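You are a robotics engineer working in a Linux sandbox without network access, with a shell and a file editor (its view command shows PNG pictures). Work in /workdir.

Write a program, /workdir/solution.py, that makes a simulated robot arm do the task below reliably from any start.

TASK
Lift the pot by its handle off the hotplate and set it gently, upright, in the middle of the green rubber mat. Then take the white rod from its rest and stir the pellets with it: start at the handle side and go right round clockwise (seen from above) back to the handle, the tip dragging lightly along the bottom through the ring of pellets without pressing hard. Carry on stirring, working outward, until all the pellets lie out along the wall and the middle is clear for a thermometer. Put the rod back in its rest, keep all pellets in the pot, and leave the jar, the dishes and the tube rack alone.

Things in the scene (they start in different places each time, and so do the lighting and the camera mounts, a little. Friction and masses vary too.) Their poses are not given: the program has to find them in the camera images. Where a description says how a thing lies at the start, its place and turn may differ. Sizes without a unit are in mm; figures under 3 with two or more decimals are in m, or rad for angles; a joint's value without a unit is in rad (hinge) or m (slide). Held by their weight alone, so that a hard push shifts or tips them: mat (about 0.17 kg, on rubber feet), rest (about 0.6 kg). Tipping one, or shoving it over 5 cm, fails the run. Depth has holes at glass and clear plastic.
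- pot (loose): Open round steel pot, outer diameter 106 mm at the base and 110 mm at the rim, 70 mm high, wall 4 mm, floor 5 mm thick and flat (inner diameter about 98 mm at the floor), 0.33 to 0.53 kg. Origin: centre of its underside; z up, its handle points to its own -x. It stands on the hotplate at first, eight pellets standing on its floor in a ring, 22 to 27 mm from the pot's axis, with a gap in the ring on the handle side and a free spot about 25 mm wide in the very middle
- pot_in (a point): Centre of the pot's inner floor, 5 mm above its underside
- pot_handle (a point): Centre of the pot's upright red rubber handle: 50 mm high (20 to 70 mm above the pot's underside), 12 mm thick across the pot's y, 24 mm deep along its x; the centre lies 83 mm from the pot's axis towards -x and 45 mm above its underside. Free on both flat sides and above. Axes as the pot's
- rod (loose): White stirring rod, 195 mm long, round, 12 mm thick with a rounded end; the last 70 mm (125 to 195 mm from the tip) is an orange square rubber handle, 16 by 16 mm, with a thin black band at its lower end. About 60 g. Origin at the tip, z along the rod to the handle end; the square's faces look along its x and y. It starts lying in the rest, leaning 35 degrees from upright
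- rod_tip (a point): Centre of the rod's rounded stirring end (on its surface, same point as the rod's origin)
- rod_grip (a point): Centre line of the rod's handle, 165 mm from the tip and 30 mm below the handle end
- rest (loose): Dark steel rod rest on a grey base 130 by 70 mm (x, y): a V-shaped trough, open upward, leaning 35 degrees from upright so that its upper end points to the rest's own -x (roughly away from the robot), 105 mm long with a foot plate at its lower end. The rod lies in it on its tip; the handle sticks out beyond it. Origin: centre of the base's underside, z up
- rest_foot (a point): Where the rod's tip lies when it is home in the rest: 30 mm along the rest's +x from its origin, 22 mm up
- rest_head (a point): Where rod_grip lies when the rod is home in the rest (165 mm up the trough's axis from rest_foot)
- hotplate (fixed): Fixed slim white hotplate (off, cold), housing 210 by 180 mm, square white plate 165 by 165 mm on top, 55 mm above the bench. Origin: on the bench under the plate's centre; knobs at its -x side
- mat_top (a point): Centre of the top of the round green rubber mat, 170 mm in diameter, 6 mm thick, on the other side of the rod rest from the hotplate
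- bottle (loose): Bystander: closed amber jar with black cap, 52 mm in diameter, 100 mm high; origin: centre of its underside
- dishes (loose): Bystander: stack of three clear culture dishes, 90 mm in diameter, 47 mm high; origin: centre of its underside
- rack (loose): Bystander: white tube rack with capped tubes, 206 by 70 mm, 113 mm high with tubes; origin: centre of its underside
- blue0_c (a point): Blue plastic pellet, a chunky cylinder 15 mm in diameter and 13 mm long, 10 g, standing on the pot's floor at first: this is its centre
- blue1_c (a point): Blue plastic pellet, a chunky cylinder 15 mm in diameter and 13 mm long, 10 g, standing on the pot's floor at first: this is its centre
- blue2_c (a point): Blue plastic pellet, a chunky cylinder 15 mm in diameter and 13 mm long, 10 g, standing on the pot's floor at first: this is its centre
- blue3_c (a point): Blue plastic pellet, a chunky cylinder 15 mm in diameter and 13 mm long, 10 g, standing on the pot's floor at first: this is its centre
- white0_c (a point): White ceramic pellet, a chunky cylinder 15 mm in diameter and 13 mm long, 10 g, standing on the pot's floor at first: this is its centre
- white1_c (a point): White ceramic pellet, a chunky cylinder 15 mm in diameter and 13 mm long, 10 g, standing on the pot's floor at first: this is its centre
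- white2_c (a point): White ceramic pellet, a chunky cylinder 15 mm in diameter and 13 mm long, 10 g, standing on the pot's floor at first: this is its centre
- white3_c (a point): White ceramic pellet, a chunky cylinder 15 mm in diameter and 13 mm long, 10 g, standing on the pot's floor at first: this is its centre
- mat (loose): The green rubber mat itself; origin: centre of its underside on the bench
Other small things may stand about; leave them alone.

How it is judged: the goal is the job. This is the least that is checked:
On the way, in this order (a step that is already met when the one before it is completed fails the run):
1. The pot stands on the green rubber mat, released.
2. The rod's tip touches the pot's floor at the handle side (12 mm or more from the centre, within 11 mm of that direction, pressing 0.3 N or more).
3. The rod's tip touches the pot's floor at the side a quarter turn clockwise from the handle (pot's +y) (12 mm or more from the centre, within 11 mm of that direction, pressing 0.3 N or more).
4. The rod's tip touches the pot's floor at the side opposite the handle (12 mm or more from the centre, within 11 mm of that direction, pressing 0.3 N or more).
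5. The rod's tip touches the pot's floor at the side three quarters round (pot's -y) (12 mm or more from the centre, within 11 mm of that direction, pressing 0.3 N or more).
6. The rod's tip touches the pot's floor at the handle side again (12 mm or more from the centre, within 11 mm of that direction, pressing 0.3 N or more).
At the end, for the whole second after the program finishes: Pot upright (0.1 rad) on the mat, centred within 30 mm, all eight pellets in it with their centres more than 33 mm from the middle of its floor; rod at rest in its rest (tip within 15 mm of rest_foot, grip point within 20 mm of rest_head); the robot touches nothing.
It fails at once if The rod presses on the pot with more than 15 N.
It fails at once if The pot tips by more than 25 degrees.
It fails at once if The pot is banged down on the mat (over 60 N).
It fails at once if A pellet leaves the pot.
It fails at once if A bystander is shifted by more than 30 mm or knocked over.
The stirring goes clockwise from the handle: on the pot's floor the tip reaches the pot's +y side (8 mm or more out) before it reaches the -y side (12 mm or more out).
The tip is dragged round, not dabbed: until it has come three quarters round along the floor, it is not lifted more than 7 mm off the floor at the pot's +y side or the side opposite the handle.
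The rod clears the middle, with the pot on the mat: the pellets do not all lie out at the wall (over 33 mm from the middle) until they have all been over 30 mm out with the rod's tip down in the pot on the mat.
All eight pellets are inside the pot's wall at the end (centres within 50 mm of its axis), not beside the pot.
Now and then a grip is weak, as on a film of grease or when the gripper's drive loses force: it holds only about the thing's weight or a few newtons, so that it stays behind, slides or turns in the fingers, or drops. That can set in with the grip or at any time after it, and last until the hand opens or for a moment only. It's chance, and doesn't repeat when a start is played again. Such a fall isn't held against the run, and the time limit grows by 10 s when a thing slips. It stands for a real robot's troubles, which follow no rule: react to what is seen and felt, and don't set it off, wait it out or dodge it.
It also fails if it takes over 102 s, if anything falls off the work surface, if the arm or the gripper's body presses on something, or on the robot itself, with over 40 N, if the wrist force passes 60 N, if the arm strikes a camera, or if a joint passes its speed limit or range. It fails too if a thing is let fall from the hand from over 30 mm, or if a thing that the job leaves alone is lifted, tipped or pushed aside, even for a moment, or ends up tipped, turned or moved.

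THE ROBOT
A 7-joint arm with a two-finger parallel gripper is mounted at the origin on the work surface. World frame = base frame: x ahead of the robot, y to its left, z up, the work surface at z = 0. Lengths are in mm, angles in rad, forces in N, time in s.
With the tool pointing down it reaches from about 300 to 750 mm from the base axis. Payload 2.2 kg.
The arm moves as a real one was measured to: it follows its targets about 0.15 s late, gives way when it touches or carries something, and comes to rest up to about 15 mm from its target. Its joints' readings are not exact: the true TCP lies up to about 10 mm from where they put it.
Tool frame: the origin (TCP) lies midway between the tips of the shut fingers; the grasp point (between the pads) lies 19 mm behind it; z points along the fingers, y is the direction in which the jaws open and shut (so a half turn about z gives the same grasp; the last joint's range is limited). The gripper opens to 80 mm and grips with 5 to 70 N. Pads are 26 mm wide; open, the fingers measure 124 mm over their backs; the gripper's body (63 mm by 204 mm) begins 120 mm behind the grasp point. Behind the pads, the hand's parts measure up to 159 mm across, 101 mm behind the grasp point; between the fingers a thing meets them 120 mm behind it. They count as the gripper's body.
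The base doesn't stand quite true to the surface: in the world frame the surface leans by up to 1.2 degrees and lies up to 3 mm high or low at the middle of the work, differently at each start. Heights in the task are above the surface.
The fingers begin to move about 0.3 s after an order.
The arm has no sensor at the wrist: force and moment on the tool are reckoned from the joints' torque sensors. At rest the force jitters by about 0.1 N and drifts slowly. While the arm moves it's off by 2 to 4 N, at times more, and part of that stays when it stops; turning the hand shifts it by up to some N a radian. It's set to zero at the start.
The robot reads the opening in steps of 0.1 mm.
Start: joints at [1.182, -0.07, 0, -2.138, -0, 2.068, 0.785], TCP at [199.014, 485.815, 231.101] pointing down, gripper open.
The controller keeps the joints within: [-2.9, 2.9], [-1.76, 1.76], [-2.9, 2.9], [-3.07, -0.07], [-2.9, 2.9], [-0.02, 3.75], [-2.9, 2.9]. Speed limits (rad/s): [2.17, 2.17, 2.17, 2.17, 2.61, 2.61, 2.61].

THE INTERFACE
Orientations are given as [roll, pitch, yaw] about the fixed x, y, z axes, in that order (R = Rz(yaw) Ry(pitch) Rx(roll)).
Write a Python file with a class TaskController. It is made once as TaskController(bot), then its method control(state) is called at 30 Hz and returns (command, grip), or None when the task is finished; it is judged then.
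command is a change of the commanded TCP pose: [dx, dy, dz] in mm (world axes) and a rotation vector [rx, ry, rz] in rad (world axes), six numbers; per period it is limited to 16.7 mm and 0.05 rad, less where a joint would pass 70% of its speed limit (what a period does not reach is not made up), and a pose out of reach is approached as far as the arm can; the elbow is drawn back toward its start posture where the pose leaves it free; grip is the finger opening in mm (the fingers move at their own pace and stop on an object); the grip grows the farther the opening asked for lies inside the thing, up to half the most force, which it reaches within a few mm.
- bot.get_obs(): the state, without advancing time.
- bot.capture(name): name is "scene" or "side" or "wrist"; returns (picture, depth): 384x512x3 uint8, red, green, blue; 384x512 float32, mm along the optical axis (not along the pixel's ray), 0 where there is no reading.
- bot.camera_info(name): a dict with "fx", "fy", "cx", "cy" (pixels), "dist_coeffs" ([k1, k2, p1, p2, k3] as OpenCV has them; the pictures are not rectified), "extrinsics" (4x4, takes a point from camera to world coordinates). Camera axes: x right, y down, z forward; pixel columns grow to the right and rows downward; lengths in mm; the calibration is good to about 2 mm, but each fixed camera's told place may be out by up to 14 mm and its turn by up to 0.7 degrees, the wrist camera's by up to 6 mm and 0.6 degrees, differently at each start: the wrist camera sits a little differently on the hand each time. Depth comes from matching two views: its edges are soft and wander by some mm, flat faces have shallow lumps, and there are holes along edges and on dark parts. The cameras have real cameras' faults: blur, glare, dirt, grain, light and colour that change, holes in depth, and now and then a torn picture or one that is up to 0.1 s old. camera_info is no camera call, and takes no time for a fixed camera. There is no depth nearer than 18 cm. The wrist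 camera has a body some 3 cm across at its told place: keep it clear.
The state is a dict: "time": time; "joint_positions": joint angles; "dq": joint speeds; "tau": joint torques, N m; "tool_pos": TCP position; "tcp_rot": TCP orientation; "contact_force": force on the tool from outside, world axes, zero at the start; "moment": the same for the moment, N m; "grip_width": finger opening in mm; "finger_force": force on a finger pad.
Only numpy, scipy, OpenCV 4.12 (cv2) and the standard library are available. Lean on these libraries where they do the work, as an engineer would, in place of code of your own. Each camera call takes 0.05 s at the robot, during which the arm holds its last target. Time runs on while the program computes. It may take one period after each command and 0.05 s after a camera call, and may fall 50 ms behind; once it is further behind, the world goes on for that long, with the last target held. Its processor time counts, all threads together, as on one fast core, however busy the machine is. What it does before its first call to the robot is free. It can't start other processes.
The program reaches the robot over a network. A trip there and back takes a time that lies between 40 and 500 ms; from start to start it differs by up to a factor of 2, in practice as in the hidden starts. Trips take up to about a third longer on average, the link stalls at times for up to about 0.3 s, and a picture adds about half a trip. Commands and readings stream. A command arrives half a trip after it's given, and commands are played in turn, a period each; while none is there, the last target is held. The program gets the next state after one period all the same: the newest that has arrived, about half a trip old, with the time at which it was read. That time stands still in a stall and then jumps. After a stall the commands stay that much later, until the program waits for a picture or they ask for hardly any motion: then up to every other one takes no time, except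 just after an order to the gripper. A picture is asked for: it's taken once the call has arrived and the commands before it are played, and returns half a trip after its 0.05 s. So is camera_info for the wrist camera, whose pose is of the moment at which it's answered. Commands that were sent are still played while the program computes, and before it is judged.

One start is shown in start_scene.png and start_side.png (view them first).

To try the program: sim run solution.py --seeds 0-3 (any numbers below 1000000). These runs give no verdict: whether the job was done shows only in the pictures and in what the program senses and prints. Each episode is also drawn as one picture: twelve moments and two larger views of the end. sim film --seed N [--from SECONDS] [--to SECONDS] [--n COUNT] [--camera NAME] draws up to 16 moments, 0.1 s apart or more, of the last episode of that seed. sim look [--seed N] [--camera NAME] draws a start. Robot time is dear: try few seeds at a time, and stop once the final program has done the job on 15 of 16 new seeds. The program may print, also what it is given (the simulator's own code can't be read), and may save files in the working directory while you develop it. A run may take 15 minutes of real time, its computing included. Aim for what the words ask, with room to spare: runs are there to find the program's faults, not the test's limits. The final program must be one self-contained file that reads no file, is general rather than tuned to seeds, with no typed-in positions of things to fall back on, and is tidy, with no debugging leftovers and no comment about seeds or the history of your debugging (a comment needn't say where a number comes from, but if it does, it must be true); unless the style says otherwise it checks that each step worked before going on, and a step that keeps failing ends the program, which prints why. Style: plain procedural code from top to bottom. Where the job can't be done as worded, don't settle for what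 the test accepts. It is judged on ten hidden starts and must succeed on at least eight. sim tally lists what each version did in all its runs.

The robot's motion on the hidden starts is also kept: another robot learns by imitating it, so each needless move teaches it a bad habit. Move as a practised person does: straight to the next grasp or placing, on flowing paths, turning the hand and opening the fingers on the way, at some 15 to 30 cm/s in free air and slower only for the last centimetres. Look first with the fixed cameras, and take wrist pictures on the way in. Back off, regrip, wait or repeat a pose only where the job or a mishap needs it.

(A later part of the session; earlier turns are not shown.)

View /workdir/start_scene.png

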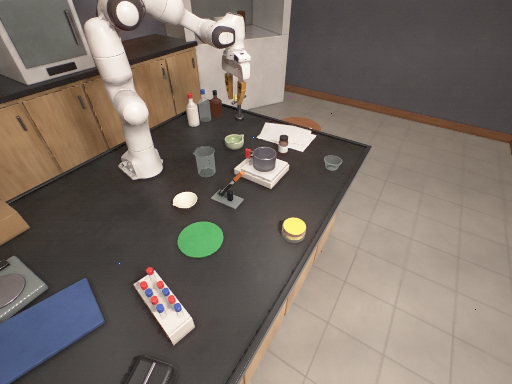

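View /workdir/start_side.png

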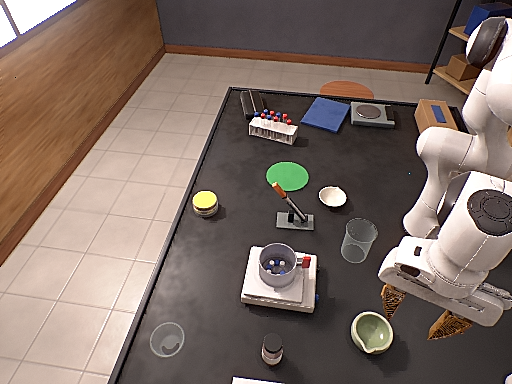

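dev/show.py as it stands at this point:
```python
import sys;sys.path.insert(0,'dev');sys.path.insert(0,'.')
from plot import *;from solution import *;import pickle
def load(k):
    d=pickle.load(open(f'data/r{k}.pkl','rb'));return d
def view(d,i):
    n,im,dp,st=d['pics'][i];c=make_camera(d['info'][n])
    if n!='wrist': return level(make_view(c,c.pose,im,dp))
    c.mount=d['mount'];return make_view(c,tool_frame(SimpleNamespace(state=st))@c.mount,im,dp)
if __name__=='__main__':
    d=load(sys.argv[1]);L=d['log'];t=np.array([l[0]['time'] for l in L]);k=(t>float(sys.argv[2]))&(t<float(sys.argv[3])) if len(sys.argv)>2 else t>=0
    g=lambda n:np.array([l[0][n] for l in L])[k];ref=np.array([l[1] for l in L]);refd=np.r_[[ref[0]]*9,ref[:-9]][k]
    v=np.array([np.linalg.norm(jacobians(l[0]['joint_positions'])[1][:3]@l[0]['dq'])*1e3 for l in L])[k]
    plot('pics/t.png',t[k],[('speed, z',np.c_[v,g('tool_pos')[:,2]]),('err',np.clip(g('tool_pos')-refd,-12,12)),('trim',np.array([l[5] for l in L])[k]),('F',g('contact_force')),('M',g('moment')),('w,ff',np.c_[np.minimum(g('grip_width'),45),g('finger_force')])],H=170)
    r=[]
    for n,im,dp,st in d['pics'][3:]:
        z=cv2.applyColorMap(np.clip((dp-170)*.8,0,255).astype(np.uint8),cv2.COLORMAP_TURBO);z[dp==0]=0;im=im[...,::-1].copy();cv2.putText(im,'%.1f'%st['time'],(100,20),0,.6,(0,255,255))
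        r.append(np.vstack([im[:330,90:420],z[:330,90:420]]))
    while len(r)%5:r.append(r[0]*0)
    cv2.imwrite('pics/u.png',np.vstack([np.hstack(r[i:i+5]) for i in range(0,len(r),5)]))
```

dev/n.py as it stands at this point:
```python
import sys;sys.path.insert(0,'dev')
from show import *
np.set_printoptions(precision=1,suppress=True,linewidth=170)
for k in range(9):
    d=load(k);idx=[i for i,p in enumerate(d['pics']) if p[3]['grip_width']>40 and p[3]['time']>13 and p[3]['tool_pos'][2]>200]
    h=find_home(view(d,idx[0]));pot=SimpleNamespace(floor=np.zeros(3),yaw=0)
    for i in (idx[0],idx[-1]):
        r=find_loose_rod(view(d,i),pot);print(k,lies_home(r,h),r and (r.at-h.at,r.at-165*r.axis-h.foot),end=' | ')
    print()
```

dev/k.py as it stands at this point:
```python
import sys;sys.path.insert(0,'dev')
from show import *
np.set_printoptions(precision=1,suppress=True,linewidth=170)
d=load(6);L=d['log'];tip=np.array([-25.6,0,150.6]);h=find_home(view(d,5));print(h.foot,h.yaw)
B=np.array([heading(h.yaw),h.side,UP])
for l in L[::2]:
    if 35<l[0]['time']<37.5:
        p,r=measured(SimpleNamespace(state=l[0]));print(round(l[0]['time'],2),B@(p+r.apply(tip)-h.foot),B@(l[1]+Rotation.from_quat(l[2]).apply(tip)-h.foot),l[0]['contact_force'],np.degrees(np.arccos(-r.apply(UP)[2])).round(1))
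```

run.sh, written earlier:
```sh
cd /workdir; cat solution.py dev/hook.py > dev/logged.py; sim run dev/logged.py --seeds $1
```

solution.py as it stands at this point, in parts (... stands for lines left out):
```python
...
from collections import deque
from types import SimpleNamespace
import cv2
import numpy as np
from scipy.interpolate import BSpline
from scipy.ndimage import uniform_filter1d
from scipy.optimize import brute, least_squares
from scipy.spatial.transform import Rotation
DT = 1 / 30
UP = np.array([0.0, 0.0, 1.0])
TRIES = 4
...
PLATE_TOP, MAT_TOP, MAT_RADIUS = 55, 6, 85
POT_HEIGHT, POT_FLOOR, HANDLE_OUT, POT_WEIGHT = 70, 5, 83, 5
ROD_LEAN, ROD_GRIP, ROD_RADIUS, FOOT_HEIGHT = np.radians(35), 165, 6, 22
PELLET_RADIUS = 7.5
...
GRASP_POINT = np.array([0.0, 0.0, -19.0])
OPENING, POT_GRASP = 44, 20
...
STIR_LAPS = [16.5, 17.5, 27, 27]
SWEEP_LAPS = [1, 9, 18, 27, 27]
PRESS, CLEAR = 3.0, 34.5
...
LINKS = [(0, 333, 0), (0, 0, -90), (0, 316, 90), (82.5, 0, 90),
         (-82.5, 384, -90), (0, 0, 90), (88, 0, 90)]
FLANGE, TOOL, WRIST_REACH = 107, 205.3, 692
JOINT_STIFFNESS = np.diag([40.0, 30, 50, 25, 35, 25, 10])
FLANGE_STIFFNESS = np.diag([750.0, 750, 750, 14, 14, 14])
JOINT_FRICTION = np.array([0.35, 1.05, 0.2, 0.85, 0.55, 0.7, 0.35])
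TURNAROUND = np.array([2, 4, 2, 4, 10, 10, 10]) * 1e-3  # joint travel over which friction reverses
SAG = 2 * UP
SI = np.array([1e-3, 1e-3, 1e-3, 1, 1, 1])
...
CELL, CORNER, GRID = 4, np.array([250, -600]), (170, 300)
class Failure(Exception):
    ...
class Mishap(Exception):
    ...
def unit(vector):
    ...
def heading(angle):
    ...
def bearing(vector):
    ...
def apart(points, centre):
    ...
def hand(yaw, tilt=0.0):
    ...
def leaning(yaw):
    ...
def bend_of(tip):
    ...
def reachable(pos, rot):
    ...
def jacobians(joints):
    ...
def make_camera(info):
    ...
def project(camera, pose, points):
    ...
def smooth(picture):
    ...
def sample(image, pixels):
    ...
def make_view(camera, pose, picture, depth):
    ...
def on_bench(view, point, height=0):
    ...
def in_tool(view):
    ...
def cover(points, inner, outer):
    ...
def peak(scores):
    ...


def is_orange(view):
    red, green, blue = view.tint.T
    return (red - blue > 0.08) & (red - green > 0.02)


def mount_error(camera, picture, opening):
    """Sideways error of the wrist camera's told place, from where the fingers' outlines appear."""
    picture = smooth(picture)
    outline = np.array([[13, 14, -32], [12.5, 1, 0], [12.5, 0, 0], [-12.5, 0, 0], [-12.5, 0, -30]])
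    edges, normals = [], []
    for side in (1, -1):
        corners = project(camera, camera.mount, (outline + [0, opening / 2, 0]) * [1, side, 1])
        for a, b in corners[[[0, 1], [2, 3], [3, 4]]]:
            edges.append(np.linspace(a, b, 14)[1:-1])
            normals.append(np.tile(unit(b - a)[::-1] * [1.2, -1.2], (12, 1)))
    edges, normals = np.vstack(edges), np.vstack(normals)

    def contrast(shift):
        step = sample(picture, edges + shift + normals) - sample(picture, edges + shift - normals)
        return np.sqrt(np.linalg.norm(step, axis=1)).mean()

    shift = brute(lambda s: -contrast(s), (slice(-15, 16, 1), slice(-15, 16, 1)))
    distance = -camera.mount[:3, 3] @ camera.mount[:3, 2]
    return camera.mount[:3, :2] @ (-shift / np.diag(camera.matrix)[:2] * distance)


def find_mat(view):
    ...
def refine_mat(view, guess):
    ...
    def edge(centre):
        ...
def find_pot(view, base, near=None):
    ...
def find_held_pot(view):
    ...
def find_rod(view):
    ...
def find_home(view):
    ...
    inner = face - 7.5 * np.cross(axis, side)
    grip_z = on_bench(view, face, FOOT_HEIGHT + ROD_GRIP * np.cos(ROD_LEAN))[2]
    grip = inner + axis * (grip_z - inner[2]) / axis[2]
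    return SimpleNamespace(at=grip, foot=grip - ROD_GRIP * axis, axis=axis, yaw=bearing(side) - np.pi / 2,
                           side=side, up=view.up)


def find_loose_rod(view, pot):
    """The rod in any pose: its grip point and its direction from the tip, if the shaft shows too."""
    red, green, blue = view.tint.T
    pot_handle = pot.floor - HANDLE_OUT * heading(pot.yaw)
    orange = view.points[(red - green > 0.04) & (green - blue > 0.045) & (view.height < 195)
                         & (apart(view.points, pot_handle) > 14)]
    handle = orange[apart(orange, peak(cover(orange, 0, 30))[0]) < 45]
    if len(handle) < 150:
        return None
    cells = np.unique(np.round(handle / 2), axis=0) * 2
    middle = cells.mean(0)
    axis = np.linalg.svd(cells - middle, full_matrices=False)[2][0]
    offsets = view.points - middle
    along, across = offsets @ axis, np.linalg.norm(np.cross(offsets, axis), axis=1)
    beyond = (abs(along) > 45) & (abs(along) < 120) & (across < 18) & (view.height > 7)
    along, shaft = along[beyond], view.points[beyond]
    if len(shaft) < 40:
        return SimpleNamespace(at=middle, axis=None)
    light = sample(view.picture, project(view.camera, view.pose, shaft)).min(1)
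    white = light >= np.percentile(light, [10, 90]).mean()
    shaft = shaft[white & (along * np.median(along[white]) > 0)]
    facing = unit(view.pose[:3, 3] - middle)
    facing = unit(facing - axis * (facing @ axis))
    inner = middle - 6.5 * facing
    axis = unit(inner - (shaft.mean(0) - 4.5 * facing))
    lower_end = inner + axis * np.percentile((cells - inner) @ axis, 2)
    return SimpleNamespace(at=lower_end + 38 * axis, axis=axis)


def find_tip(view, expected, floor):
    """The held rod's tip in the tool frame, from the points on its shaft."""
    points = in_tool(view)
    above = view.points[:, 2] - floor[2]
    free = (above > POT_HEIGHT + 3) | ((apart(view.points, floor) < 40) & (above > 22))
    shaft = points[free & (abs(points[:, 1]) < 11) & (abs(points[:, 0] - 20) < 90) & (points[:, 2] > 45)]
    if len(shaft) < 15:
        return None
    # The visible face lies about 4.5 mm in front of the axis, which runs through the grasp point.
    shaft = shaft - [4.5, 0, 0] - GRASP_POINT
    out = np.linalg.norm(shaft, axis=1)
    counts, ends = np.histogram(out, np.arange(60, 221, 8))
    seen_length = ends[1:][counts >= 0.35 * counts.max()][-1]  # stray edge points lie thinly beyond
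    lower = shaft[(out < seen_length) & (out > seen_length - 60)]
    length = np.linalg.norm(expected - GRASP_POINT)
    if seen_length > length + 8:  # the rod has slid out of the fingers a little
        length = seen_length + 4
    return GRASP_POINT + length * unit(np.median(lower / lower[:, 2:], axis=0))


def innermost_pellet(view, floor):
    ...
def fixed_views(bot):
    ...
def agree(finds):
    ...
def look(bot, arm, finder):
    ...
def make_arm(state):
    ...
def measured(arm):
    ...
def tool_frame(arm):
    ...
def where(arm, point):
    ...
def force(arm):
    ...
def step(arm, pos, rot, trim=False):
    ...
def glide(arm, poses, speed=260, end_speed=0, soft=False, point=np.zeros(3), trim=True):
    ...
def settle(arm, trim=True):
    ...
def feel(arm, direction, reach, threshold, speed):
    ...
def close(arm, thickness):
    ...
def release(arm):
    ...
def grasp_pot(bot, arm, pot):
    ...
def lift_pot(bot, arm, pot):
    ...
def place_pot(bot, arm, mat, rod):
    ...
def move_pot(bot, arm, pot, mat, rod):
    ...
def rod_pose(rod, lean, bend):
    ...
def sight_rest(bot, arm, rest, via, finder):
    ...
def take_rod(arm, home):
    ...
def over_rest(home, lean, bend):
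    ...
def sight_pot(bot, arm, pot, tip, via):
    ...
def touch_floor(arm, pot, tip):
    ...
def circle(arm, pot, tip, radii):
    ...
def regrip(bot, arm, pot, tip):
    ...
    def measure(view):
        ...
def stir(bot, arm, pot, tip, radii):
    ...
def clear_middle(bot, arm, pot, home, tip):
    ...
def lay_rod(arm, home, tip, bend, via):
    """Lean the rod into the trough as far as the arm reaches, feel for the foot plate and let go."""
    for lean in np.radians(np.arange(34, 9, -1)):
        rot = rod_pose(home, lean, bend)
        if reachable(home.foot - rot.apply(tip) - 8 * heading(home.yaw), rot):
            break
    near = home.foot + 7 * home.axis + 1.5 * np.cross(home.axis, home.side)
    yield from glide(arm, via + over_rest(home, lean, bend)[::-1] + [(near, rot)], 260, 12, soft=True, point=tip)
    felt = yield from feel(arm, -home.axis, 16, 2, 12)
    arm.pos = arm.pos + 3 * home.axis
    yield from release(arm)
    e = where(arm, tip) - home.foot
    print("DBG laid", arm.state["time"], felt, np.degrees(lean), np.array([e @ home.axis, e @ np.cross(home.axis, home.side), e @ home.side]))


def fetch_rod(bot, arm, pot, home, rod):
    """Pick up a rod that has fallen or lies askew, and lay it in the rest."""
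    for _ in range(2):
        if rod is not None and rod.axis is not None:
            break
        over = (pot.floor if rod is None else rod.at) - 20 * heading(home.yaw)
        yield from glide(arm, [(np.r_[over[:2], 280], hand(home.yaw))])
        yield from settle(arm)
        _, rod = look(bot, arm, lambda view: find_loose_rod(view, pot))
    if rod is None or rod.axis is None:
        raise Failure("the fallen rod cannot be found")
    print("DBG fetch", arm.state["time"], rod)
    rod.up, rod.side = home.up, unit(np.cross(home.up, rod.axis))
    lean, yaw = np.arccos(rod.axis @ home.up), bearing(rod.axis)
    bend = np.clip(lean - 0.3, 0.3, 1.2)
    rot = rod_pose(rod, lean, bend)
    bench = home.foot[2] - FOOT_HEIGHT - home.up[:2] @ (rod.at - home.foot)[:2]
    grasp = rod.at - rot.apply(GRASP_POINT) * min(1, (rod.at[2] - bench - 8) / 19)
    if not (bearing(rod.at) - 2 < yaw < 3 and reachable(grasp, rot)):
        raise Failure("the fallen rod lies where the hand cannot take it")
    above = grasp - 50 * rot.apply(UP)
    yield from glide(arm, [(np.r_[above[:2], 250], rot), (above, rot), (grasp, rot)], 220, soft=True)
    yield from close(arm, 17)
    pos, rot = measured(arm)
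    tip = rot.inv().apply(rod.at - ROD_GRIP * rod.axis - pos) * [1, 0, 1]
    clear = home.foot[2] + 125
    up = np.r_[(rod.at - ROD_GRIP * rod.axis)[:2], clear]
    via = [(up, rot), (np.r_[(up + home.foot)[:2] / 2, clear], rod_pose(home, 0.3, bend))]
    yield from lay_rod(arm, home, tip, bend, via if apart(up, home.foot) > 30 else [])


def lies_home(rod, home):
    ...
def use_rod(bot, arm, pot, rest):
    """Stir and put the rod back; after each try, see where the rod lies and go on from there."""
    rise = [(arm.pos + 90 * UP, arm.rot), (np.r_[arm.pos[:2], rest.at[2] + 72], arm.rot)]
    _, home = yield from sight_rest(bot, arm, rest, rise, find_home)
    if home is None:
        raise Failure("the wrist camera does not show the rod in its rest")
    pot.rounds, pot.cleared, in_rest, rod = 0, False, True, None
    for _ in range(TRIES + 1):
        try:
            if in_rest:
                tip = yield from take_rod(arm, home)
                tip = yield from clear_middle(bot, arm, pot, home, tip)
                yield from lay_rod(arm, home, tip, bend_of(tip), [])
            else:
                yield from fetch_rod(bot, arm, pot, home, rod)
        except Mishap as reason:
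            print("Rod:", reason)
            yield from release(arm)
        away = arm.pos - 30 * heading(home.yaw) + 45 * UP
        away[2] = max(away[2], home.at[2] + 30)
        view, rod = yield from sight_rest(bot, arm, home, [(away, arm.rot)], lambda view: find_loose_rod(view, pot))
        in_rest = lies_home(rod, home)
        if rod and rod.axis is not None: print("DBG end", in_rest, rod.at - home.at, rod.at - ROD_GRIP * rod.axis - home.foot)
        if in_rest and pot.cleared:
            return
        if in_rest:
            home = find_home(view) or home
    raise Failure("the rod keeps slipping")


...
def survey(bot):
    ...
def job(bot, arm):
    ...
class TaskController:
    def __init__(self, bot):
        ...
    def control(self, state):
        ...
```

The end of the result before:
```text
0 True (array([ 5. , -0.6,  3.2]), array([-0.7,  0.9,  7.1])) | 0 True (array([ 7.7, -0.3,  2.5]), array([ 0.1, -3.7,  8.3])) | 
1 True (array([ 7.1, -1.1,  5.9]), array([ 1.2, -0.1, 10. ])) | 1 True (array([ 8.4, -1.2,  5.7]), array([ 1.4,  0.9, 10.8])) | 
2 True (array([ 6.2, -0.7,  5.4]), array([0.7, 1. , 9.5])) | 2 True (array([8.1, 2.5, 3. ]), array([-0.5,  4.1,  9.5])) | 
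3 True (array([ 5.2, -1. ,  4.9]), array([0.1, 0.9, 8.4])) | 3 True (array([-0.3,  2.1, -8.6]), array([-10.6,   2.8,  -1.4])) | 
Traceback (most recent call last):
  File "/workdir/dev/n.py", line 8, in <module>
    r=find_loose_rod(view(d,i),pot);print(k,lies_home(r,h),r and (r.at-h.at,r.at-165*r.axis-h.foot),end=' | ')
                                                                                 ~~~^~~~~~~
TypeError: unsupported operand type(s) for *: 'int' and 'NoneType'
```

```bash
cd /workdir; cat > dev/o.py <<'E'
import sys;sys.path.insert(0,'dev')
from show import *
np.set_printoptions(precision=2,suppress=True,linewidth=170)
ims=[]
for k in range(9):
    d=load(k);idx=[i for i,p in enumerate(d['pics']) if p[3]['grip_width']>40 and p[3]['time']>13 and p[3]['tool_pos'][2]>200]
    v=view(d,idx[0]);h=find_home(v);o=v.points-h.at;al=o@h.axis;ac=np.linalg.norm(np.cross(o,h.axis),axis=1)
    m=(ac<12)&(al>-35);r,g,b=v.tint.T
    v2=view(d,3);p=find_pot(v2,55);m2=(apart(v2.points,p.at-83*heading(p.yaw))<6)&(v2.height>115);r2,g2,b2=v2.tint.T
    print(k,'r-g',np.percentile((r-g)[m],[10,50,90]),'g-b',np.percentile((g-b)[m],[10,50,90]),'pot',np.percentile((r2-g2)[m2],[50]),np.percentile((g2-b2)[m2],[50,90]),'ends',np.percentile(al[is_orange(v)&(ac<14)],[1,99]))
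    im=np.full((420,200,3),255,np.uint8);out=o@np.cross(h.axis,h.side)
    for i in np.flatnonzero((ac<25)&(al>-170)&(al<38)):im[int(80-2*al[i]),int(100+2*out[i])]=(0,0,255) if is_orange(v)[i] else 0
    im[:,100]=(0,255,0);ims.append(im)
cv2.imwrite('pics/t.png',np.hstack(ims))
E
python3 dev/o.py
```

View /workdir/pics/t.png

```text
0 r-g [0.04 0.08 0.12] g-b [0.09 0.13 0.14] pot [0.13] [0. 0.] ends [-33.89  30.28]
1 r-g [0.14 0.18 0.19] g-b [0.06 0.09 0.11] pot [0.27] [0.01 0.01] ends [-31.14  30.57]
2 r-g [0.17 0.21 0.22] g-b [0.07 0.11 0.12] pot [0.28] [0. 0.] ends [-60.02  31.12]
3 r-g [0.12 0.2  0.22] g-b [0.08 0.11 0.12] pot [0.28] [0. 0.] ends [-35.55  31.87]
4 r-g [0.11 0.16 0.22] g-b [0.06 0.11 0.11] pot [0.27] [-0.  0.] ends [-35.61  30.66]
5 r-g [0.12 0.16 0.22] g-b [0.07 0.11 0.11] pot [0.27] [-0.  0.] ends [-34.67  30.94]
6 r-g [0.14 0.19 0.2 ] g-b [0.07 0.1  0.12] pot [0.24] [-0.  0.] ends [-34.    31.16]
7 r-g [0.17 0.21 0.22] g-b [0.08 0.1  0.11] pot [0.28] [0. 0.] ends [-35.46  31.49]
8 r-g [0.12 0.17 0.2 ] g-b [0.06 0.09 0.1 ] pot [0.32] [0. 0.] ends [-31.73  30.13]
```

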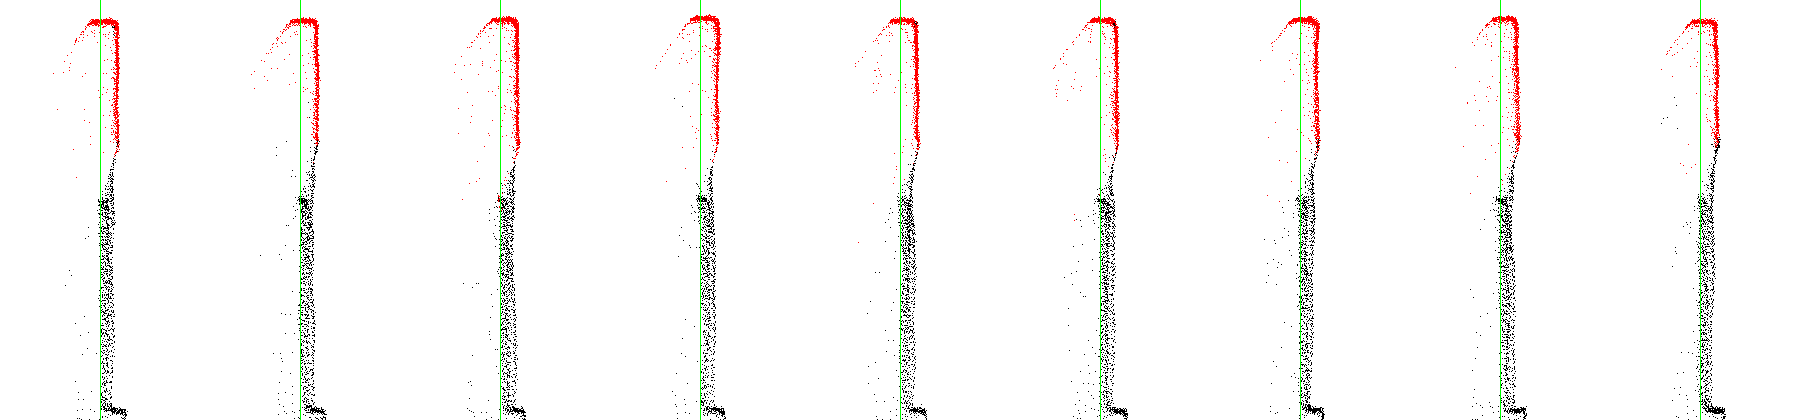

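```bash
cd /workdir; python3 - <<'E'
s=open('solution.py').read()
i=s.index('def find_loose_rod');j=s.index('def find_tip(')
s=s[:i]+'''def find_loose_rod(view):
    """The rod in any pose: its grip point and, if the shaft shows too, its direction from the tip."""
    red, green, blue = view.tint.T
    orange = view.points[(red - green > 0.03) & (green - blue > 0.04) & (view.height < 195)]
    handle = orange[apart(orange, peak(cover(orange, 0, 30))[0]) < 50]
    if len(handle) < 150:
        return None
    axis, middle = cv2.fitLine(handle.astype(np.float32), cv2.DIST_WELSCH, 3, 0.01, 0.01).reshape(2, 3)
    offsets = view.points - middle
    along, across = offsets @ axis, np.linalg.norm(np.cross(offsets, axis), axis=1)
    beyond = (abs(along) > 50) & (abs(along) < 130) & (across < 15) & (view.height > 7)
    along, shaft = along[beyond], view.points[beyond]
    if len(shaft) < 40:
        return SimpleNamespace(at=middle, axis=None)
    light = sample(view.picture, project(view.camera, view.pose, shaft)).min(1)
    white = light >= np.percentile(light, [10, 90]).mean()
    toward_tip = np.sign(np.median(along[white]))
    shaft, axis = shaft[white & (along * toward_tip > 0)].mean(0), -toward_tip * axis
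    from_end = handle @ axis - np.percentile(handle @ axis, 98)
    face = handle[(from_end < -15) & (from_end > -55)].mean(0)
    facing = unit(np.cross(axis, np.cross(view.pose[:3, 3] - face, axis)))
    inner = face - 7 * facing
    axis = unit(inner - (shaft - 4.5 * facing))
    return SimpleNamespace(at=inner + axis * (np.percentile((handle - inner) @ axis, 98) - 30), axis=axis)


'''+s[j:]
s=s.replace("lambda view: find_loose_rod(view, pot)","find_loose_rod")
open('solution.py','w').write(s)
E
sed -i 's/,pot);print/);print/' dev/n.py; python3 dev/n.py
```

```text
0 True (array([-0.1, -0.5,  0.3]), array([-1.5, -0.1,  1.1])) | 0 True (array([ 2.6, -0.9, -0.6]), array([-1.2, -4.1,  2.3])) | 
1 True (array([ 0.2, -0.3,  0.2]), array([-1.8,  1. ,  1.6])) | 1 True (array([ 1.7, -0.5, -0.1]), array([-1.7,  1. ,  2.3])) | 
2 True (array([-0. ,  0.3,  1.1]), array([-1.6,  0.7,  2.2])) | 2 True (array([3.5, 3.3, 0.4]), array([-1.5,  3.1,  3.9])) | 
3 True (array([ 0.2, -0.6,  1.8]), array([-1.2,  0.8,  2.7])) | 3 True (array([3.4, 2.4, 0.7]), array([-2.7,  1.5,  4.7])) | 
4 True (array([0.1, 0.1, 0.4]), array([-1.7,  0.2,  1.6])) | 4 True (array([ 3.8, -3.5,  0.2]), array([-0.5, -2.2,  3.4])) | 
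5 True (array([ 0.6, -0.5,  0.5]), array([-1.7,  0.2,  2.1])) | 5 True (array([ 3.4, -2.4, -0.7]), array([-3.6,  2.2,  4.6])) | 
6 True (array([0.1, 0. , 1. ]), array([-1.2, -0.3,  1.8])) | 6 False (array([  1.6,   1.6, -19.5]), array([-20.4,  10.3,   0.2])) | 
7 True (array([0.4, 0.2, 1.3]), array([-0.8, -0.2,  2. ])) | 7 True (array([1.6, 1.6, 0.5]), array([-4. , -2.3,  4.3])) | 
Traceback (most recent call last):
  File "/workdir/dev/n.py", line 8, in <module>
    r=find_loose_rod(view(d,i));print(k,lies_home(r,h),r and (r.at-h.at,r.at-165*r.axis-h.foot),end=' | ')
                                                                             ~~~^~~~~~~
TypeError: unsupported operand type(s) for *: 'int' and 'NoneType'
```

```bash
cd /workdir; python3 - <<'E'
s=open('solution.py').read()
i=s.index('    axis, middle = cv2.fitLine');j=s.index('    from_end = handle @ axis')
s=s[:i]+'''    middle = np.median(handle, axis=0)
    around = view.points[(abs(np.linalg.norm(view.points - middle, axis=1) - 95) < 35) & (view.height > 7)]
    if len(around) < 40:
        return SimpleNamespace(at=middle, axis=None)
    # Of the lines from the handle to the points around it, the shaft is on the one it is slimmest along.
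    lines = np.array([unit(middle - point) for point in around[::1 + len(around) // 300]])
    spread = np.cov(handle[np.linalg.norm(handle - middle, axis=1) < 45].T)
    axis = lines[np.einsum("ij,jk,ik->i", lines, spread, lines).argmax()]
    for width in (20, 12):
        offsets = around - middle
        shaft = around[(offsets @ axis < 0) & (np.linalg.norm(np.cross(offsets, axis), axis=1) < width)]
        if len(shaft) < 30 or axis @ spread @ axis < 0.6 * np.trace(spread):
            return SimpleNamespace(at=middle, axis=None)
        shaft = brightest(view, shaft).mean(0)
        axis = unit(middle - shaft)
'''+s[j:]
s=s.replace('''    light = sample(view.picture, project(view.camera, view.pose, shaft)).min(1)
    face, shaft = face.mean(0), shaft[light >= np.percentile(light, [10, 90]).mean()].mean(0)
''','''    face, shaft = face.mean(0), brightest(view, shaft).mean(0)
''')
s=s.replace('''def mount_error(''','''def brightest(view, points):
    light = sample(view.picture, project(view.camera, view.pose, points)).min(1)
    return points[light >= np.percentile(light, [10, 90]).mean()]


def mount_error(''')
s=s.replace("np.arange(34, 9, -1)","np.arange(33, 9, -1)").replace("near = home.foot + 7 * home.axis + 1.5 * np.cross(home.axis, home.side)","near = home.foot + 7 * home.axis")
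open('solution.py','w').write(s)
E
python3 dev/n.py; bash dev/run.sh 6,8,9,10
```

```text
0 True (array([-0.2, -0.8,  0.3]), array([-1.4, -0.1,  1.1])) | 0 True (array([ 2.6, -0.7, -0.6]), array([-1.2, -4. ,  2.3])) | 
1 True (array([ 0.1, -0.6,  0.2]), array([-1.7,  0.1,  1.5])) | 1 True (array([ 1.8, -0.6, -0.2]), array([-2. ,  1.2,  2.4])) | 
2 True (array([0. , 0.2, 1. ]), array([-1.4,  0.4,  2. ])) | 2 True (array([3.5, 2.9, 0.3]), array([-1.7,  3.3,  4.1])) | 
3 True (array([ 0.3, -0.4,  1.7]), array([-1.1,  0.1,  2.6])) | 3 True (array([3.4, 2.2, 0.6]), array([-2.5,  1.6,  4.6])) | 
4 True (array([ 0.1, -0.4,  0.3]), array([-1.8,  0.2,  1.7])) | 4 True (array([ 3.8, -3.5,  0.2]), array([-0.5, -2.3,  3.3])) | 
5 True (array([ 0.7, -0.6,  0.4]), array([-1.8,  0.3,  2.2])) | 5 True (array([ 3.4, -2.2, -0.7]), array([-3.5,  2. ,  4.6])) | 
6 True (array([-0. , -0.4,  1. ]), array([-1.2,  0.1,  1.9])) | 6 False (array([  1.6,   1.7, -19.5]), array([-19.8,  10.1,  -0.4])) | 
7 True (array([ 0.4, -0.2,  1.3]), array([-0.6,  0.1,  1.9])) | 7 True (array([1.7, 1.6, 0.5]), array([-3.6, -2.6,  4. ])) | 
seed 6: ran (71.66 s, 0.72 s of it while the program computed)
  peaks (forces smoothed over 0.04 s; joint_speed as a share of its limit): {'wrist_N': 6.88, 'joint_speed': 0.76}
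  printed:
    LOG 9
    DBG lift 7.1333 11.785676039135339 6.584710501199163
    DBG held (at=([81.8 ,  0.  , 22.46]), droop=(0.02988625990683241)) [-9.    0.32 10.3 ]
    DBG down 12.5333 [-0.47  0.84  0.66]
    DBG rod 17.9833 9.0 [ 1.58 -1.18  0.53]
    DBG sight 20.9 off mat [-1.7   0.27] [-28.5  -0.  145. ] [-26.86  -0.44 145.27] 23.42410656465542
    DBG touch 22.9333 True [-0.76 -1.15  2.72]
    STIR 22.9333 668.3139891555018 -230.41365231763524 20.59008942271045 -27.302901453069715 -0.45131256704503253 147.95744998829474
    STIREND 31.8917 -0.5800782440934672
    DBG sight 33.525 off mat [-1.57  0.05] [-27.3   -0.45 147.96] [-24.34  -0.33 148.42] 37.08331402549695
    DBG laid 37.55 True 33.0 [-0.94 -2.96 -4.24]
    DBG end False [  0.36   1.59 -19.25] [-21.99   7.03   0.04]
    DBG fetch 39.3167 (at=([626.4 , -29.7 , 147.63]), axis=([ 0.69, -0.15,  0.7 ]))
    DBG laid 45.525 True 33.0 [ 3.91 -2.73 -0.23]
    DBG end False [  0.43   0.22 -19.55] [-19.65  10.23  -1.41]
    DBG fetch 47.2833 (at=([626.47, -31.07, 147.33]), axis=([ 0.68, -0.18,  0.71]))
    DBG laid 53.1833 True 33.0 [ 4.   -2.38  0.12]
    DBG end False [  1.39  -1.21 -20.49] [-20.32  12.04   0.1 ]
    DBG fetch 54.7917 (at=([627.43, -32.5 , 146.39]), axis=([ 0.69, -0.2 ,  0.7 ]))
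    DBG laid 60.7917 True 33.0 [ 4.41 -1.95  0.37]
    DBG end False [  1.58  -0.99 -20.43] [-20.05  12.02   0.01]
    DBG fetch 62.425 (at=([627.62, -32.28, 146.45]), axis=([ 0.69, -0.2 ,  0.7 ]))
    DBG laid 68.3833 True 33.0 [ 4.36 -2.5   0.3 ]
    DBG end False [  1.77   0.53 -20.76] [-21.54   7.33  -0.22]
    Stopped: the rod keeps slipping
seed 8: ran (72.77 s, 0.68 s of it while the program computed)
  peaks (forces smoothed over 0.04 s; joint_speed as a share of its limit): {'wrist_N': 6.24, 'joint_speed': 0.71}
  printed:
    LOG 11
    DBG lift 6.8917 14.05157058800144 5.919755459229426
    DBG held (at=([82.27,  0.  , 21.92]), droop=(0.018414547774532698)) [-0.79 -6.94  7.6 ]
    DBG down 12.75 [-0.94  2.08 -0.72]
    DBG rod 18.6667 8.0 [ 1.66 -0.57  0.18]
    DBG sight 21.5833 off mat [-1.74  0.13] [-25.51  -0.   145.14] [-26.91   1.48 144.91] 22.299647904388642
    DBG touch 23.55 True [-0.86 -1.04  4.17]
    STIR 23.55 620.4786699668197 -217.09742877556 17.393179282255403 -27.585474210508327 1.5199847232944301 149.02183469705213
    STIREND 32.5167 -0.7903077969013724
    DBG sight 34.3417 off mat [-1.64  0.25] [-27.59   1.52 149.02] [-24.52   0.47 149.5 ] 37.376863250673495
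    DBG laid 38.5917 False 33.0 [-3.88 -1.2  -4.28]
    DBG end False [ -5.23  -0.33 -20.22] [-27.87   1.59  -1.63]
    DBG fetch 40.3333 (at=([606.76,  11.84, 142.75]), axis=([ 0.7 , -0.06,  0.71]))
    DBG laid 46.5333 True 33.0 [ 0.36 -0.5   0.05]
    DBG end False [ -4.71  -1.78 -20.42] [-27.86   1.52  -1.2 ]
    DBG fetch 48.1083 (at=([607.29,  10.39, 142.54]), axis=([ 0.7 , -0.07,  0.71]))
    DBG laid 54.0583 True 33.0 [ 3.19 -3.72 -1.94]
    DBG end False [ -5.04  -3.27 -20.35] [-27.47   3.79  -1.39]
    DBG fetch 55.6417 (at=([606.95,   8.9 , 142.62]), axis=([ 0.7 , -0.09,  0.71]))
    DBG laid 61.875 True 33.0 [ 0.4  -1.36 -0.26]
    DBG end False [ -4.6   -3.51 -20.36] [-27.68   1.54  -1.02]
    DBG fetch 63.45 (at=([607.39,   8.66, 142.61]), axis=([ 0.7 , -0.08,  0.71]))
    DBG laid 69.7333 True 33.0 [ 0.21 -1.57 -0.64]
    DBG end False [ -4.4   -4.19 -21.08] [-29.07   1.41  -0.08]
    Stopped: the rod keeps slipping
seed 9: ran (48.55 s, 0.42 s of it while the program computed)
  peaks (forces smoothed over 0.04 s; joint_speed as a share of its limit): {'wrist_N': 6.3, 'joint_speed': 0.55}
  printed:
    LOG 10
    DBG lift 7.3667 12.824387645739208 5.899544227107748
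    DBG held (at=([82.14,  0.  , 23.61]), droop=(0.021658759293110754)) [ 7.45 -0.99  6.7 ]
    DBG down 12.75 [-0.05 -0.77  0.06]
    DBG rod 17.9917 8.0 [ 1.25  1.19 -0.63]
    DBG sight 20.7417 off mat [ 1.3  -1.75] [-25.12   0.   144.11] [-26.77   0.48 143.85] 23.207129941792523
    DBG touch 22.8 True [-1.5  -1.99  3.03]
    STIR 22.8 560.1624680835369 286.32680039543106 17.534251716181075 -27.263514278556087 0.4851091276880184 146.8414654736284
    STIREND 31.7667 -0.15631933239029652
    DBG sight 33.4417 off mat [ 1.32 -2.04] [-27.26   0.49 146.84] [-24.6    0.31 147.26] 36.78410967051802
    DBG laid 37.8 True 33.0 [-3.47  0.69  3.76]
    DBG end False [ -4.33   1.7  -19.22] [-25.67   8.06  -1.27]
    DBG fetch 39.7 (at=([533.83,  50.71, 145.22]), axis=([ 0.68, -0.15,  0.72]))
    DBG laid 45.5667 True 33.0 [ 2.98 -0.61 -0.54]
    DBG end True [1.27 1.55 0.22] [-1.15 -0.07  1.64]
    Done: the pot is on the mat, its middle is clear and the rod is in its rest.
seed 10: ran (70.79 s, 0.73 s of it while the program computed)
  peaks (forces smoothed over 0.04 s; joint_speed as a share of its limit): {'wrist_N': 6.64, 'joint_speed': 0.58}
  printed:
    LOG 12
    DBG lift 6.7 11.041830289043617 5.326647104992835
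    DBG held (at=([81.43,  0.  , 24.89]), droop=(0.03858630373583559)) [-7.03 -8.39  3.21]
    DBG down 12.525 [-1.46  1.17 -1.19]
    DBG rod 18.2667 8.0 [ 1.44 -1.28 -0.64]
    DBG sight 20.9833 off mat [-3.94  1.06] [-25.57  -0.   144.29] [-27.47  -1.01 143.98] 24.045021206339698
    DBG touch 22.8333 True [-1.85 -0.05  3.92]
    STIR 22.8333 492.8432831576028 -308.0482577507569 12.849077463189818 -28.119102221095297 -1.0309160549849723 147.84359298832612
    STIREND 31.8083 -0.6596919886410334
    DBG sight 33.4583 off mat [-3.91  1.05] [-28.12  -1.03 147.84] [-25.57  -0.5  148.26] 38.006883406705455
    DBG laid 37.5833 True 33.0 [-3.35  0.4  -7.3 ]
    DBG end False [ -4.24  -1.95 -19.86] [-26.61  -0.13  -1.26]
    DBG fetch 39.075 (at=([543.18, -34.71, 140.56]), axis=([ 0.7 , -0.  ,  0.71]))
    DBG laid 45.1417 True 33.0 [ 1.07 -2.23 -0.69]
    DBG end False [ -5.06  -2.96 -19.66] [-27.75   1.07  -0.71]
    DBG fetch 46.5917 (at=([542.36, -35.72, 140.76]), axis=([ 0.71, -0.02,  0.71]))
    DBG laid 52.4583 True 33.0 [ 1.4  -1.01 -0.73]
    DBG end False [ -4.98  -2.73 -19.98] [-28.37   1.18  -0.33]
    DBG fetch 53.9917 (at=([542.44, -35.5 , 140.43]), axis=([ 0.71, -0.01,  0.7 ]))
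    DBG laid 60.1167 True 33.0 [ 0.78 -1.21 -0.83]
    DBG end False [ -5.17  -3.11 -20.13] [-28.3    0.67  -0.74]
    DBG fetch 61.65 (at=([542.25, -35.87, 140.28]), axis=([ 0.71, -0.01,  0.7 ]))
    DBG laid 67.775 True 33.0 [ 0.59 -1.68 -0.91]
    DBG end False [ -4.88  -3.43 -20.39] [-28.56   0.43  -0.44]
    Stopped: the rod keeps slipping
seed 6 drawn, picture: /workdir/pics/film_24_6.png
seed 8 drawn, picture: /workdir/pics/film_24_8.png
seed 9 drawn, picture: /workdir/pics/film_24_9.png
seed 10 drawn, picture: /workdir/pics/film_24_10.png
4 run
Traceback (most recent call last):
  File "/workdir/dev/n.py", line 8, in <module>
    r=find_loose_rod(view(d,i));print(k,lies_home(r,h),r and (r.at-h.at,r.at-165*r.axis-h.foot),end=' | ')
                                                                             ~~~^~~~~~~
TypeError: unsupported operand type(s) for *: 'int' and 'NoneType'
```

```bash
cd /workdir; sim film --seed 10 --from 43.6 --to 46.6 --n 16 --camera wrist; cat > dev/k.py <<'E'
import sys;sys.path.insert(0,'dev')
from show import *
np.set_printoptions(precision=1,suppress=True,linewidth=170)
d=load(12);L=d['log'];tip=np.array([-25.57,-.5,148.26]);h=find_home(view(d,5));print(h.foot,h.yaw)
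B=np.array([h.axis,np.cross(h.axis,h.side),h.side])
for l in L[::3]:
    if 35<l[0]['time']<38.2:
        p,r=measured(SimpleNamespace(state=l[0]));print(round(l[0]['time'],2),'tip',B@(p+r.apply(tip)-h.foot),'grip',B@(p+r.apply(GRASP_POINT)-h.at),'ref',B@(l[1]+Rotation.from_quat(l[2]).apply(tip)-h.foot),'F',B@l[0]['contact_force'],round(l[0]['grip_width']))
ims=[]
for k,ii in((12,(5,8,9)),(10,(5,8,9)),(7,(5,8))):
  d=load(k);h=find_home(view(d,5))
  for i in ii:
    v=view(d,i);o=v.points-h.foot;x=o@heading(h.yaw);z=o[:,2];m=(abs(o@h.side)<22)&(abs(x-40)<90)
    im=np.full((660,480,3),255,np.uint8);c=sample(v.picture,project(v.camera,v.pose,v.points[m]))
    for a,b,cc in zip(x[m],z[m],c):
        if -40<a<119 and -30<b<185: im[int(560-3*b)-1:int(560-3*b)+1,int(120+3*a)-1:int(120+3*a)+1]=(0,0,255) if cc.min()>110 else (0,0,0)
    cv2.line(im,(120,560),(int(120+3*195*.574),int(560-3*195*.819)),(0,255,0));ims.append(im)
cv2.imwrite('pics/t.png',np.vstack([np.hstack(ims[:4]),np.hstack(ims[4:])]))
E
python3 dev/k.py; ls -t pics | head -3
```

View /workdir/pics/t.png

```text
picture: /workdir/pics/part_1_10.png
[453.5 -34.2  24.8] 0.011807626602901022
35.02 tip [ 65.4  48.5 -15.5] grip [ 48.6 130.  -15.9] ref [41.8 31.6 -0.2] F [0.3 0.3 0.8] 14
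35.12 tip [58.8 43.8 -3.5] grip [ 43.7 122.3  -3.6] ref [30.5 22.9 -0.1] F [-0.2 -0.5  1.6] 14
35.22 tip [50.6 37.8  1. ] grip [ 37.5 112.4   1.1] ref [21.  15.3 -0.1] F [0.5 0.8 0.7] 14
35.31 tip [41.4 31.5  0.2] grip [ 30.6 101.1   0.6] ref [14.9  9.8 -0. ] F [-0.3  1.6  0.5] 14
35.41 tip [30.8 23.7 -1.1] grip [23.3 85.7 -0.6] ref [11.4  6.1 -0. ] F [-1.6  1.8  0.5] 14
35.52 tip [21.9 14.2  0.2] grip [18.3 65.2  0.3] ref [ 9.4  3.7 -0. ] F [ 0.3 -0.5  0.7] 14
35.62 tip [15.9  5.   2.3] grip [15.3 45.   1.7] ref [ 8.2  2.  -0. ] F [ 0.1 -1.   0.8] 14
35.72 tip [10.  -1.2  1.9] grip [11.7 28.2  0.8] ref [ 7.6  1.  -0. ] F [ 0.5 -0.8 -0.3] 14
35.81 tip [ 5.6 -3.2  0.2] grip [ 8.5 17.9 -1. ] ref [7.2 0.3 0. ] F [ 0.4 -0.2  0.1] 14
35.92 tip [ 3.7 -3.6 -0.7] grip [ 7.3 10.5 -1.7] ref [ 7. -0.  0.] F [ 0.1  0.6 -0.2] 14
36.02 tip [ 4.  -3.2 -0.6] grip [ 7.9  7.1 -1.4] ref [ 5.8 -0.   0. ] F [-0.4  0.5 -0.3] 14
36.12 tip [ 5.  -2.8 -0.5] grip [ 9.   5.3 -1. ] ref [ 4.6 -0.   0. ] F [0.2 0.5 0.3] 14
36.22 tip [ 5.3 -3.3 -1.1] grip [ 9.4  4.2 -1.2] ref [ 3.4 -0.   0. ] F [0.9 0.6 0.8] 14
36.32 tip [ 4.9 -3.2 -1.9] grip [ 8.9  4.1 -1.5] ref [ 2.2 -0.   0. ] F [0.3 1.7 1.1] 14
36.42 tip [ 4.5 -3.1 -2.4] grip [ 8.6  4.1 -1.5] ref [ 1. -0.  0.] F [1.  1.9 1.3] 14
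36.52 tip [ 3.5 -2.6 -2.9] grip [ 7.6  4.2 -1.6] ref [-0.2 -0.   0. ] F [0.7 2.1 1.3] 14
36.62 tip [ 2.  -1.7 -3.8] grip [ 6.1  4.5 -2.1] ref [-1.4 -0.   0. ] F [0.8 2.  1.9] 14
36.72 tip [ 0.5 -0.9 -4.7] grip [ 4.6  4.9 -2.6] ref [-2.6 -0.   0. ] F [1.  1.7 1.3] 14
36.82 tip [-0.9 -0.  -5.4] grip [ 3.2  5.3 -3.1] ref [-3.8 -0.   0. ] F [1.3 1.2 1.4] 14
36.92 tip [-2.   0.7 -6. ] grip [ 2.1  5.6 -3.5] ref [-5. -0.  0.] F [1.5 1.4 1. ] 14
37.02 tip [-3.1  0.9 -6.3] grip [ 1.   5.8 -3.8] ref [-6.2 -0.   0. ] F [1.6 1.3 0.9] 14
37.12 tip [-3.6  0.8 -6.3] grip [ 0.6  5.8 -3.8] ref [-3.6 -0.   0. ] F [2.9 1.5 1.2] 14
37.22 tip [-3.6  0.8 -6.3] grip [ 0.5  6.  -3.8] ref [-3.6 -0.   0. ] F [3.8 1.8 1.4] 14
37.32 tip [-3.3  0.9 -6.3] grip [ 0.7  6.3 -3.8] ref [-3.6 -0.   0. ] F [1.4 1.5 1.6] 14
37.42 tip [-3.4  0.9 -6.4] grip [ 0.7  6.3 -3.9] ref [-3.6 -0.   0. ] F [1.6 1.  1.7] 14
37.52 tip [-3.4  0.8 -6.6] grip [ 0.7  6.2 -4. ] ref [-3.6 -0.   0. ] F [1.6 1.  1.3] 16
37.62 tip [-3.3  0.1 -7.5] grip [ 0.8  5.8 -4.7] ref [-2.9  1.9 -0. ] F [1.  0.9 0.8] 24
37.72 tip [-3.3 -0.  -8.2] grip [ 0.8  5.7 -5.2] ref [-0.3  8.  -0. ] F [0.5 0.9 1.3] 34
37.82 tip [-3.2  0.  -8.3] grip [ 0.9  5.7 -5.2] ref [ 4.2 17.8 -0. ] F [0.2 1.  1.4] 42
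37.92 tip [-1.9  0.5 -7.6] grip [ 2.2  6.6 -4.7] ref [10.1 28.5  0. ] F [-0.1 -0.2  1.4] 44
38.02 tip [ 1.4  3.8 -6.5] grip [ 5.5 10.8 -4. ] ref [16.7 37.2  0.1] F [-1.6 -1.5  1.3] 44
38.12 tip [ 7.4 12.4 -4.8] grip [11.4 21.1 -3.1] ref [23.3 42.5  0.3] F [-1.3 -1.8  1.1] 44
t.png
part_1_10.png
film_24_10.png
```

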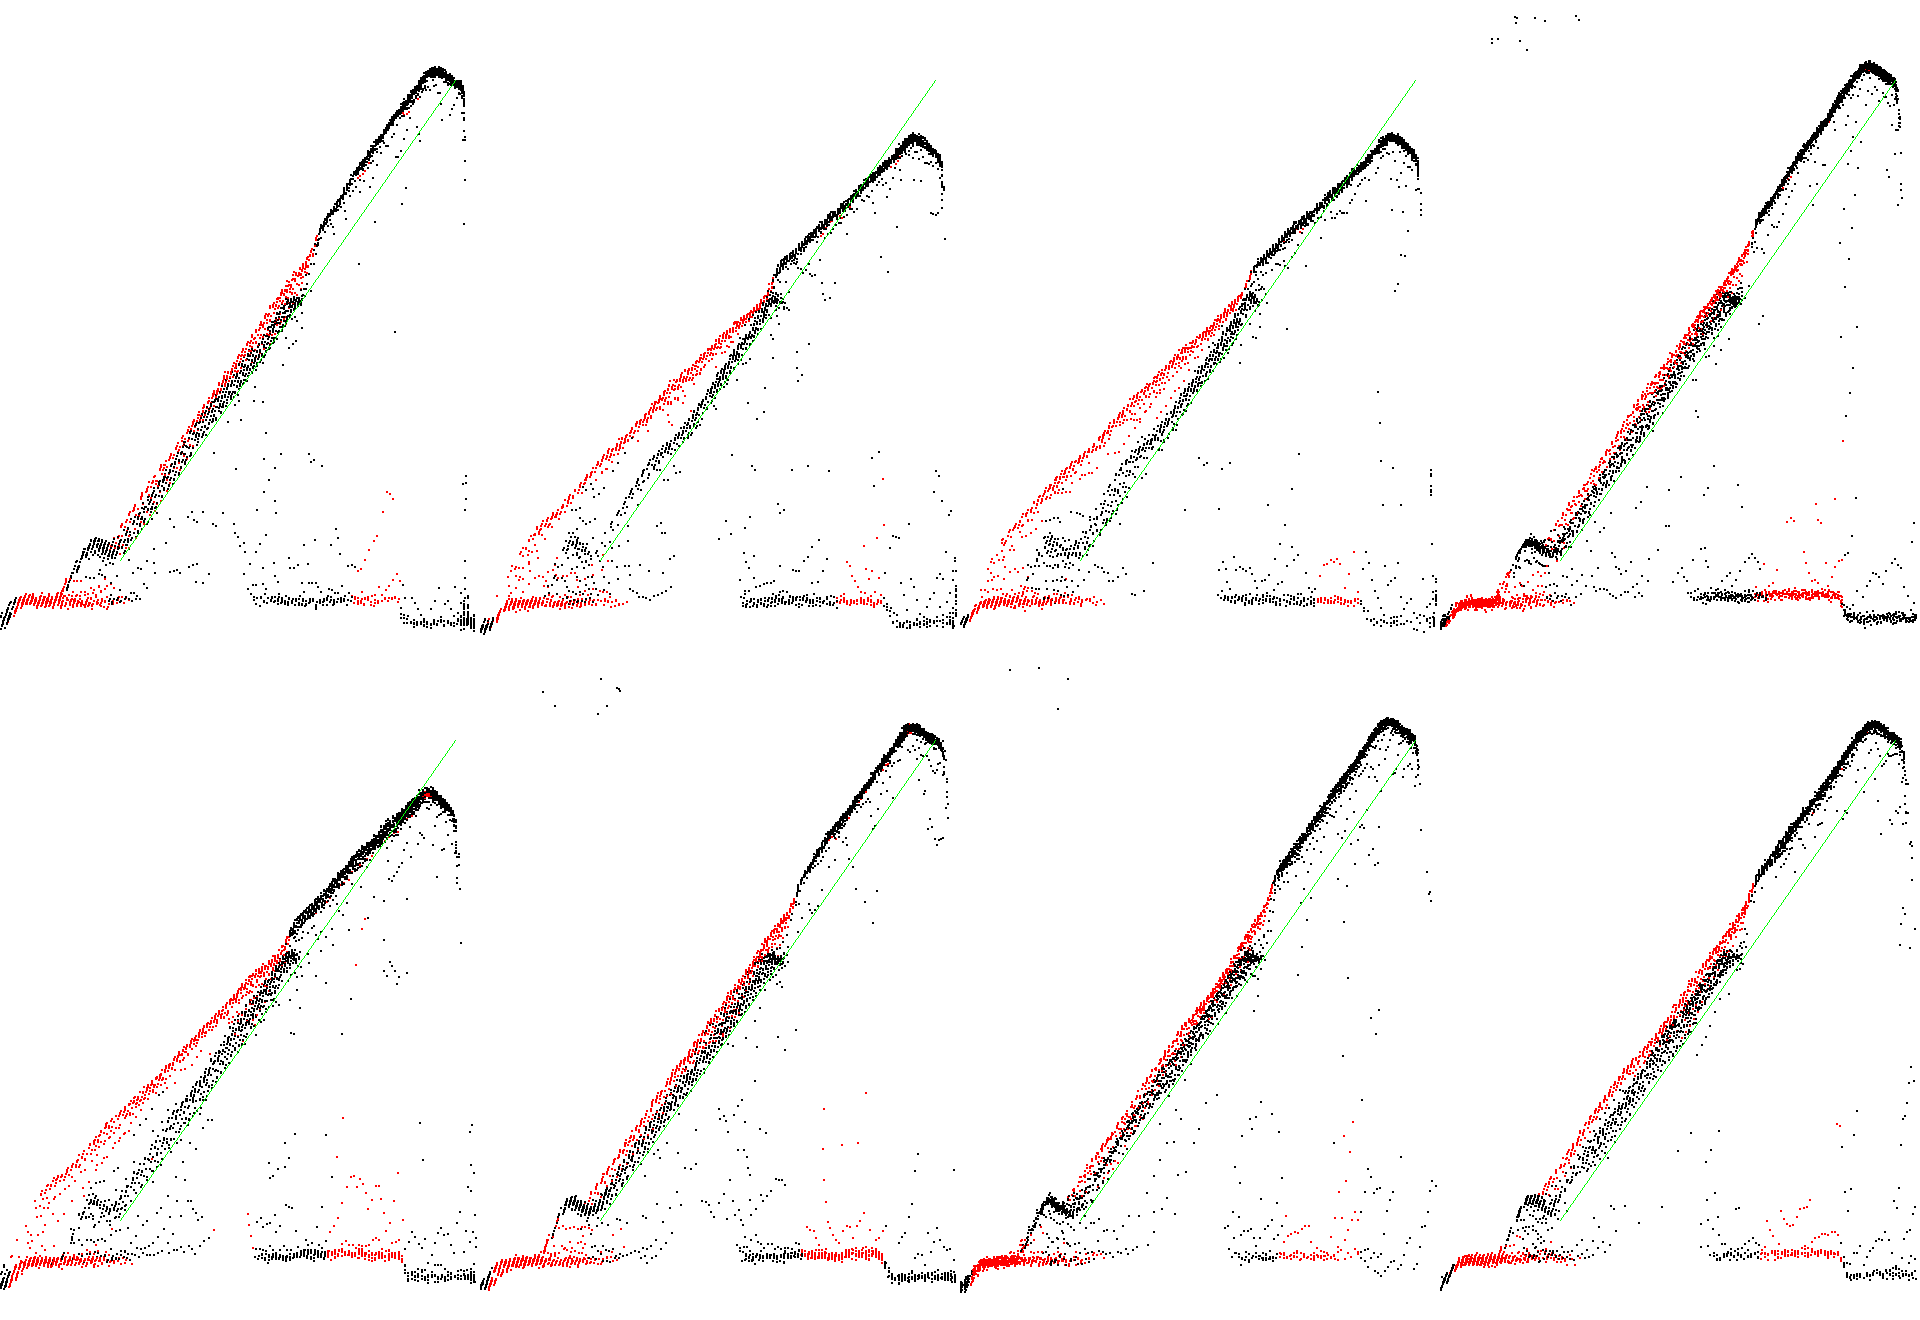

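```bash
cd /workdir; cat > dev/p.py <<'E'
import sys;sys.path.insert(0,'dev')
from show import *
np.set_printoptions(precision=2,suppress=True,linewidth=170)
for kk in (0,.01,.02,.03):
  A=np.zeros(7);N=np.zeros(7)
  for k in (5,7,8,10,12):
    L=load(k)['log'][:1100];drag=np.zeros(7);D=[]
    for a,b in zip(L[:-1],L[1:]):
        q=b[0]['joint_positions'];J=jacobians(q)[1];Ji=np.linalg.pinv(J);m=np.r_[b[1]-a[1],(Rotation.from_quat(b[2])*Rotation.from_quat(a[2]).inv()).as_rotvec()]
        drag=np.clip(drag+(Ji@(m*SI)-kk*q[2]*(np.eye(7)-Ji@J)[:,2])/TURNAROUND,-1,1);D.append(drag)
    D=np.array(D)[:-9];dq=np.array([l[0]['dq'] for l in L[10:]]);mv=(abs(dq)>.008)&(abs(dq)<.1);A+=(D*np.sign(dq)*mv).sum(0);N+=mv.sum(0)
  print(kk,A/N)
d=load(8);v=view(d,5);r,g,b=v.tint.T;m=(r-g>.03)&(g-b>.04)&(v.height<195);print(find_loose_rod(v).at,find_home(v).at)
y=m&(v.height<80);print(y.sum(),np.percentile((r-g)[y],[10,50,90]),np.percentile((g-b)[y],[10,50,90]))
E
python3 dev/p.py
```

```text
0 [0.6  0.85 0.06 0.68 0.67 0.93 0.92]
0.01 [0.96 0.86 0.76 0.67 0.82 0.93 0.94]
0.02 [0.98 0.86 0.87 0.67 0.92 0.93 0.95]
0.03 [0.98 0.86 0.91 0.67 0.92 0.93 0.96]
[712.39  27.89  54.84] [625.13 -72.52 163.72]
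1610 [0.04 0.04 0.05] [0.09 0.15 0.15]
```

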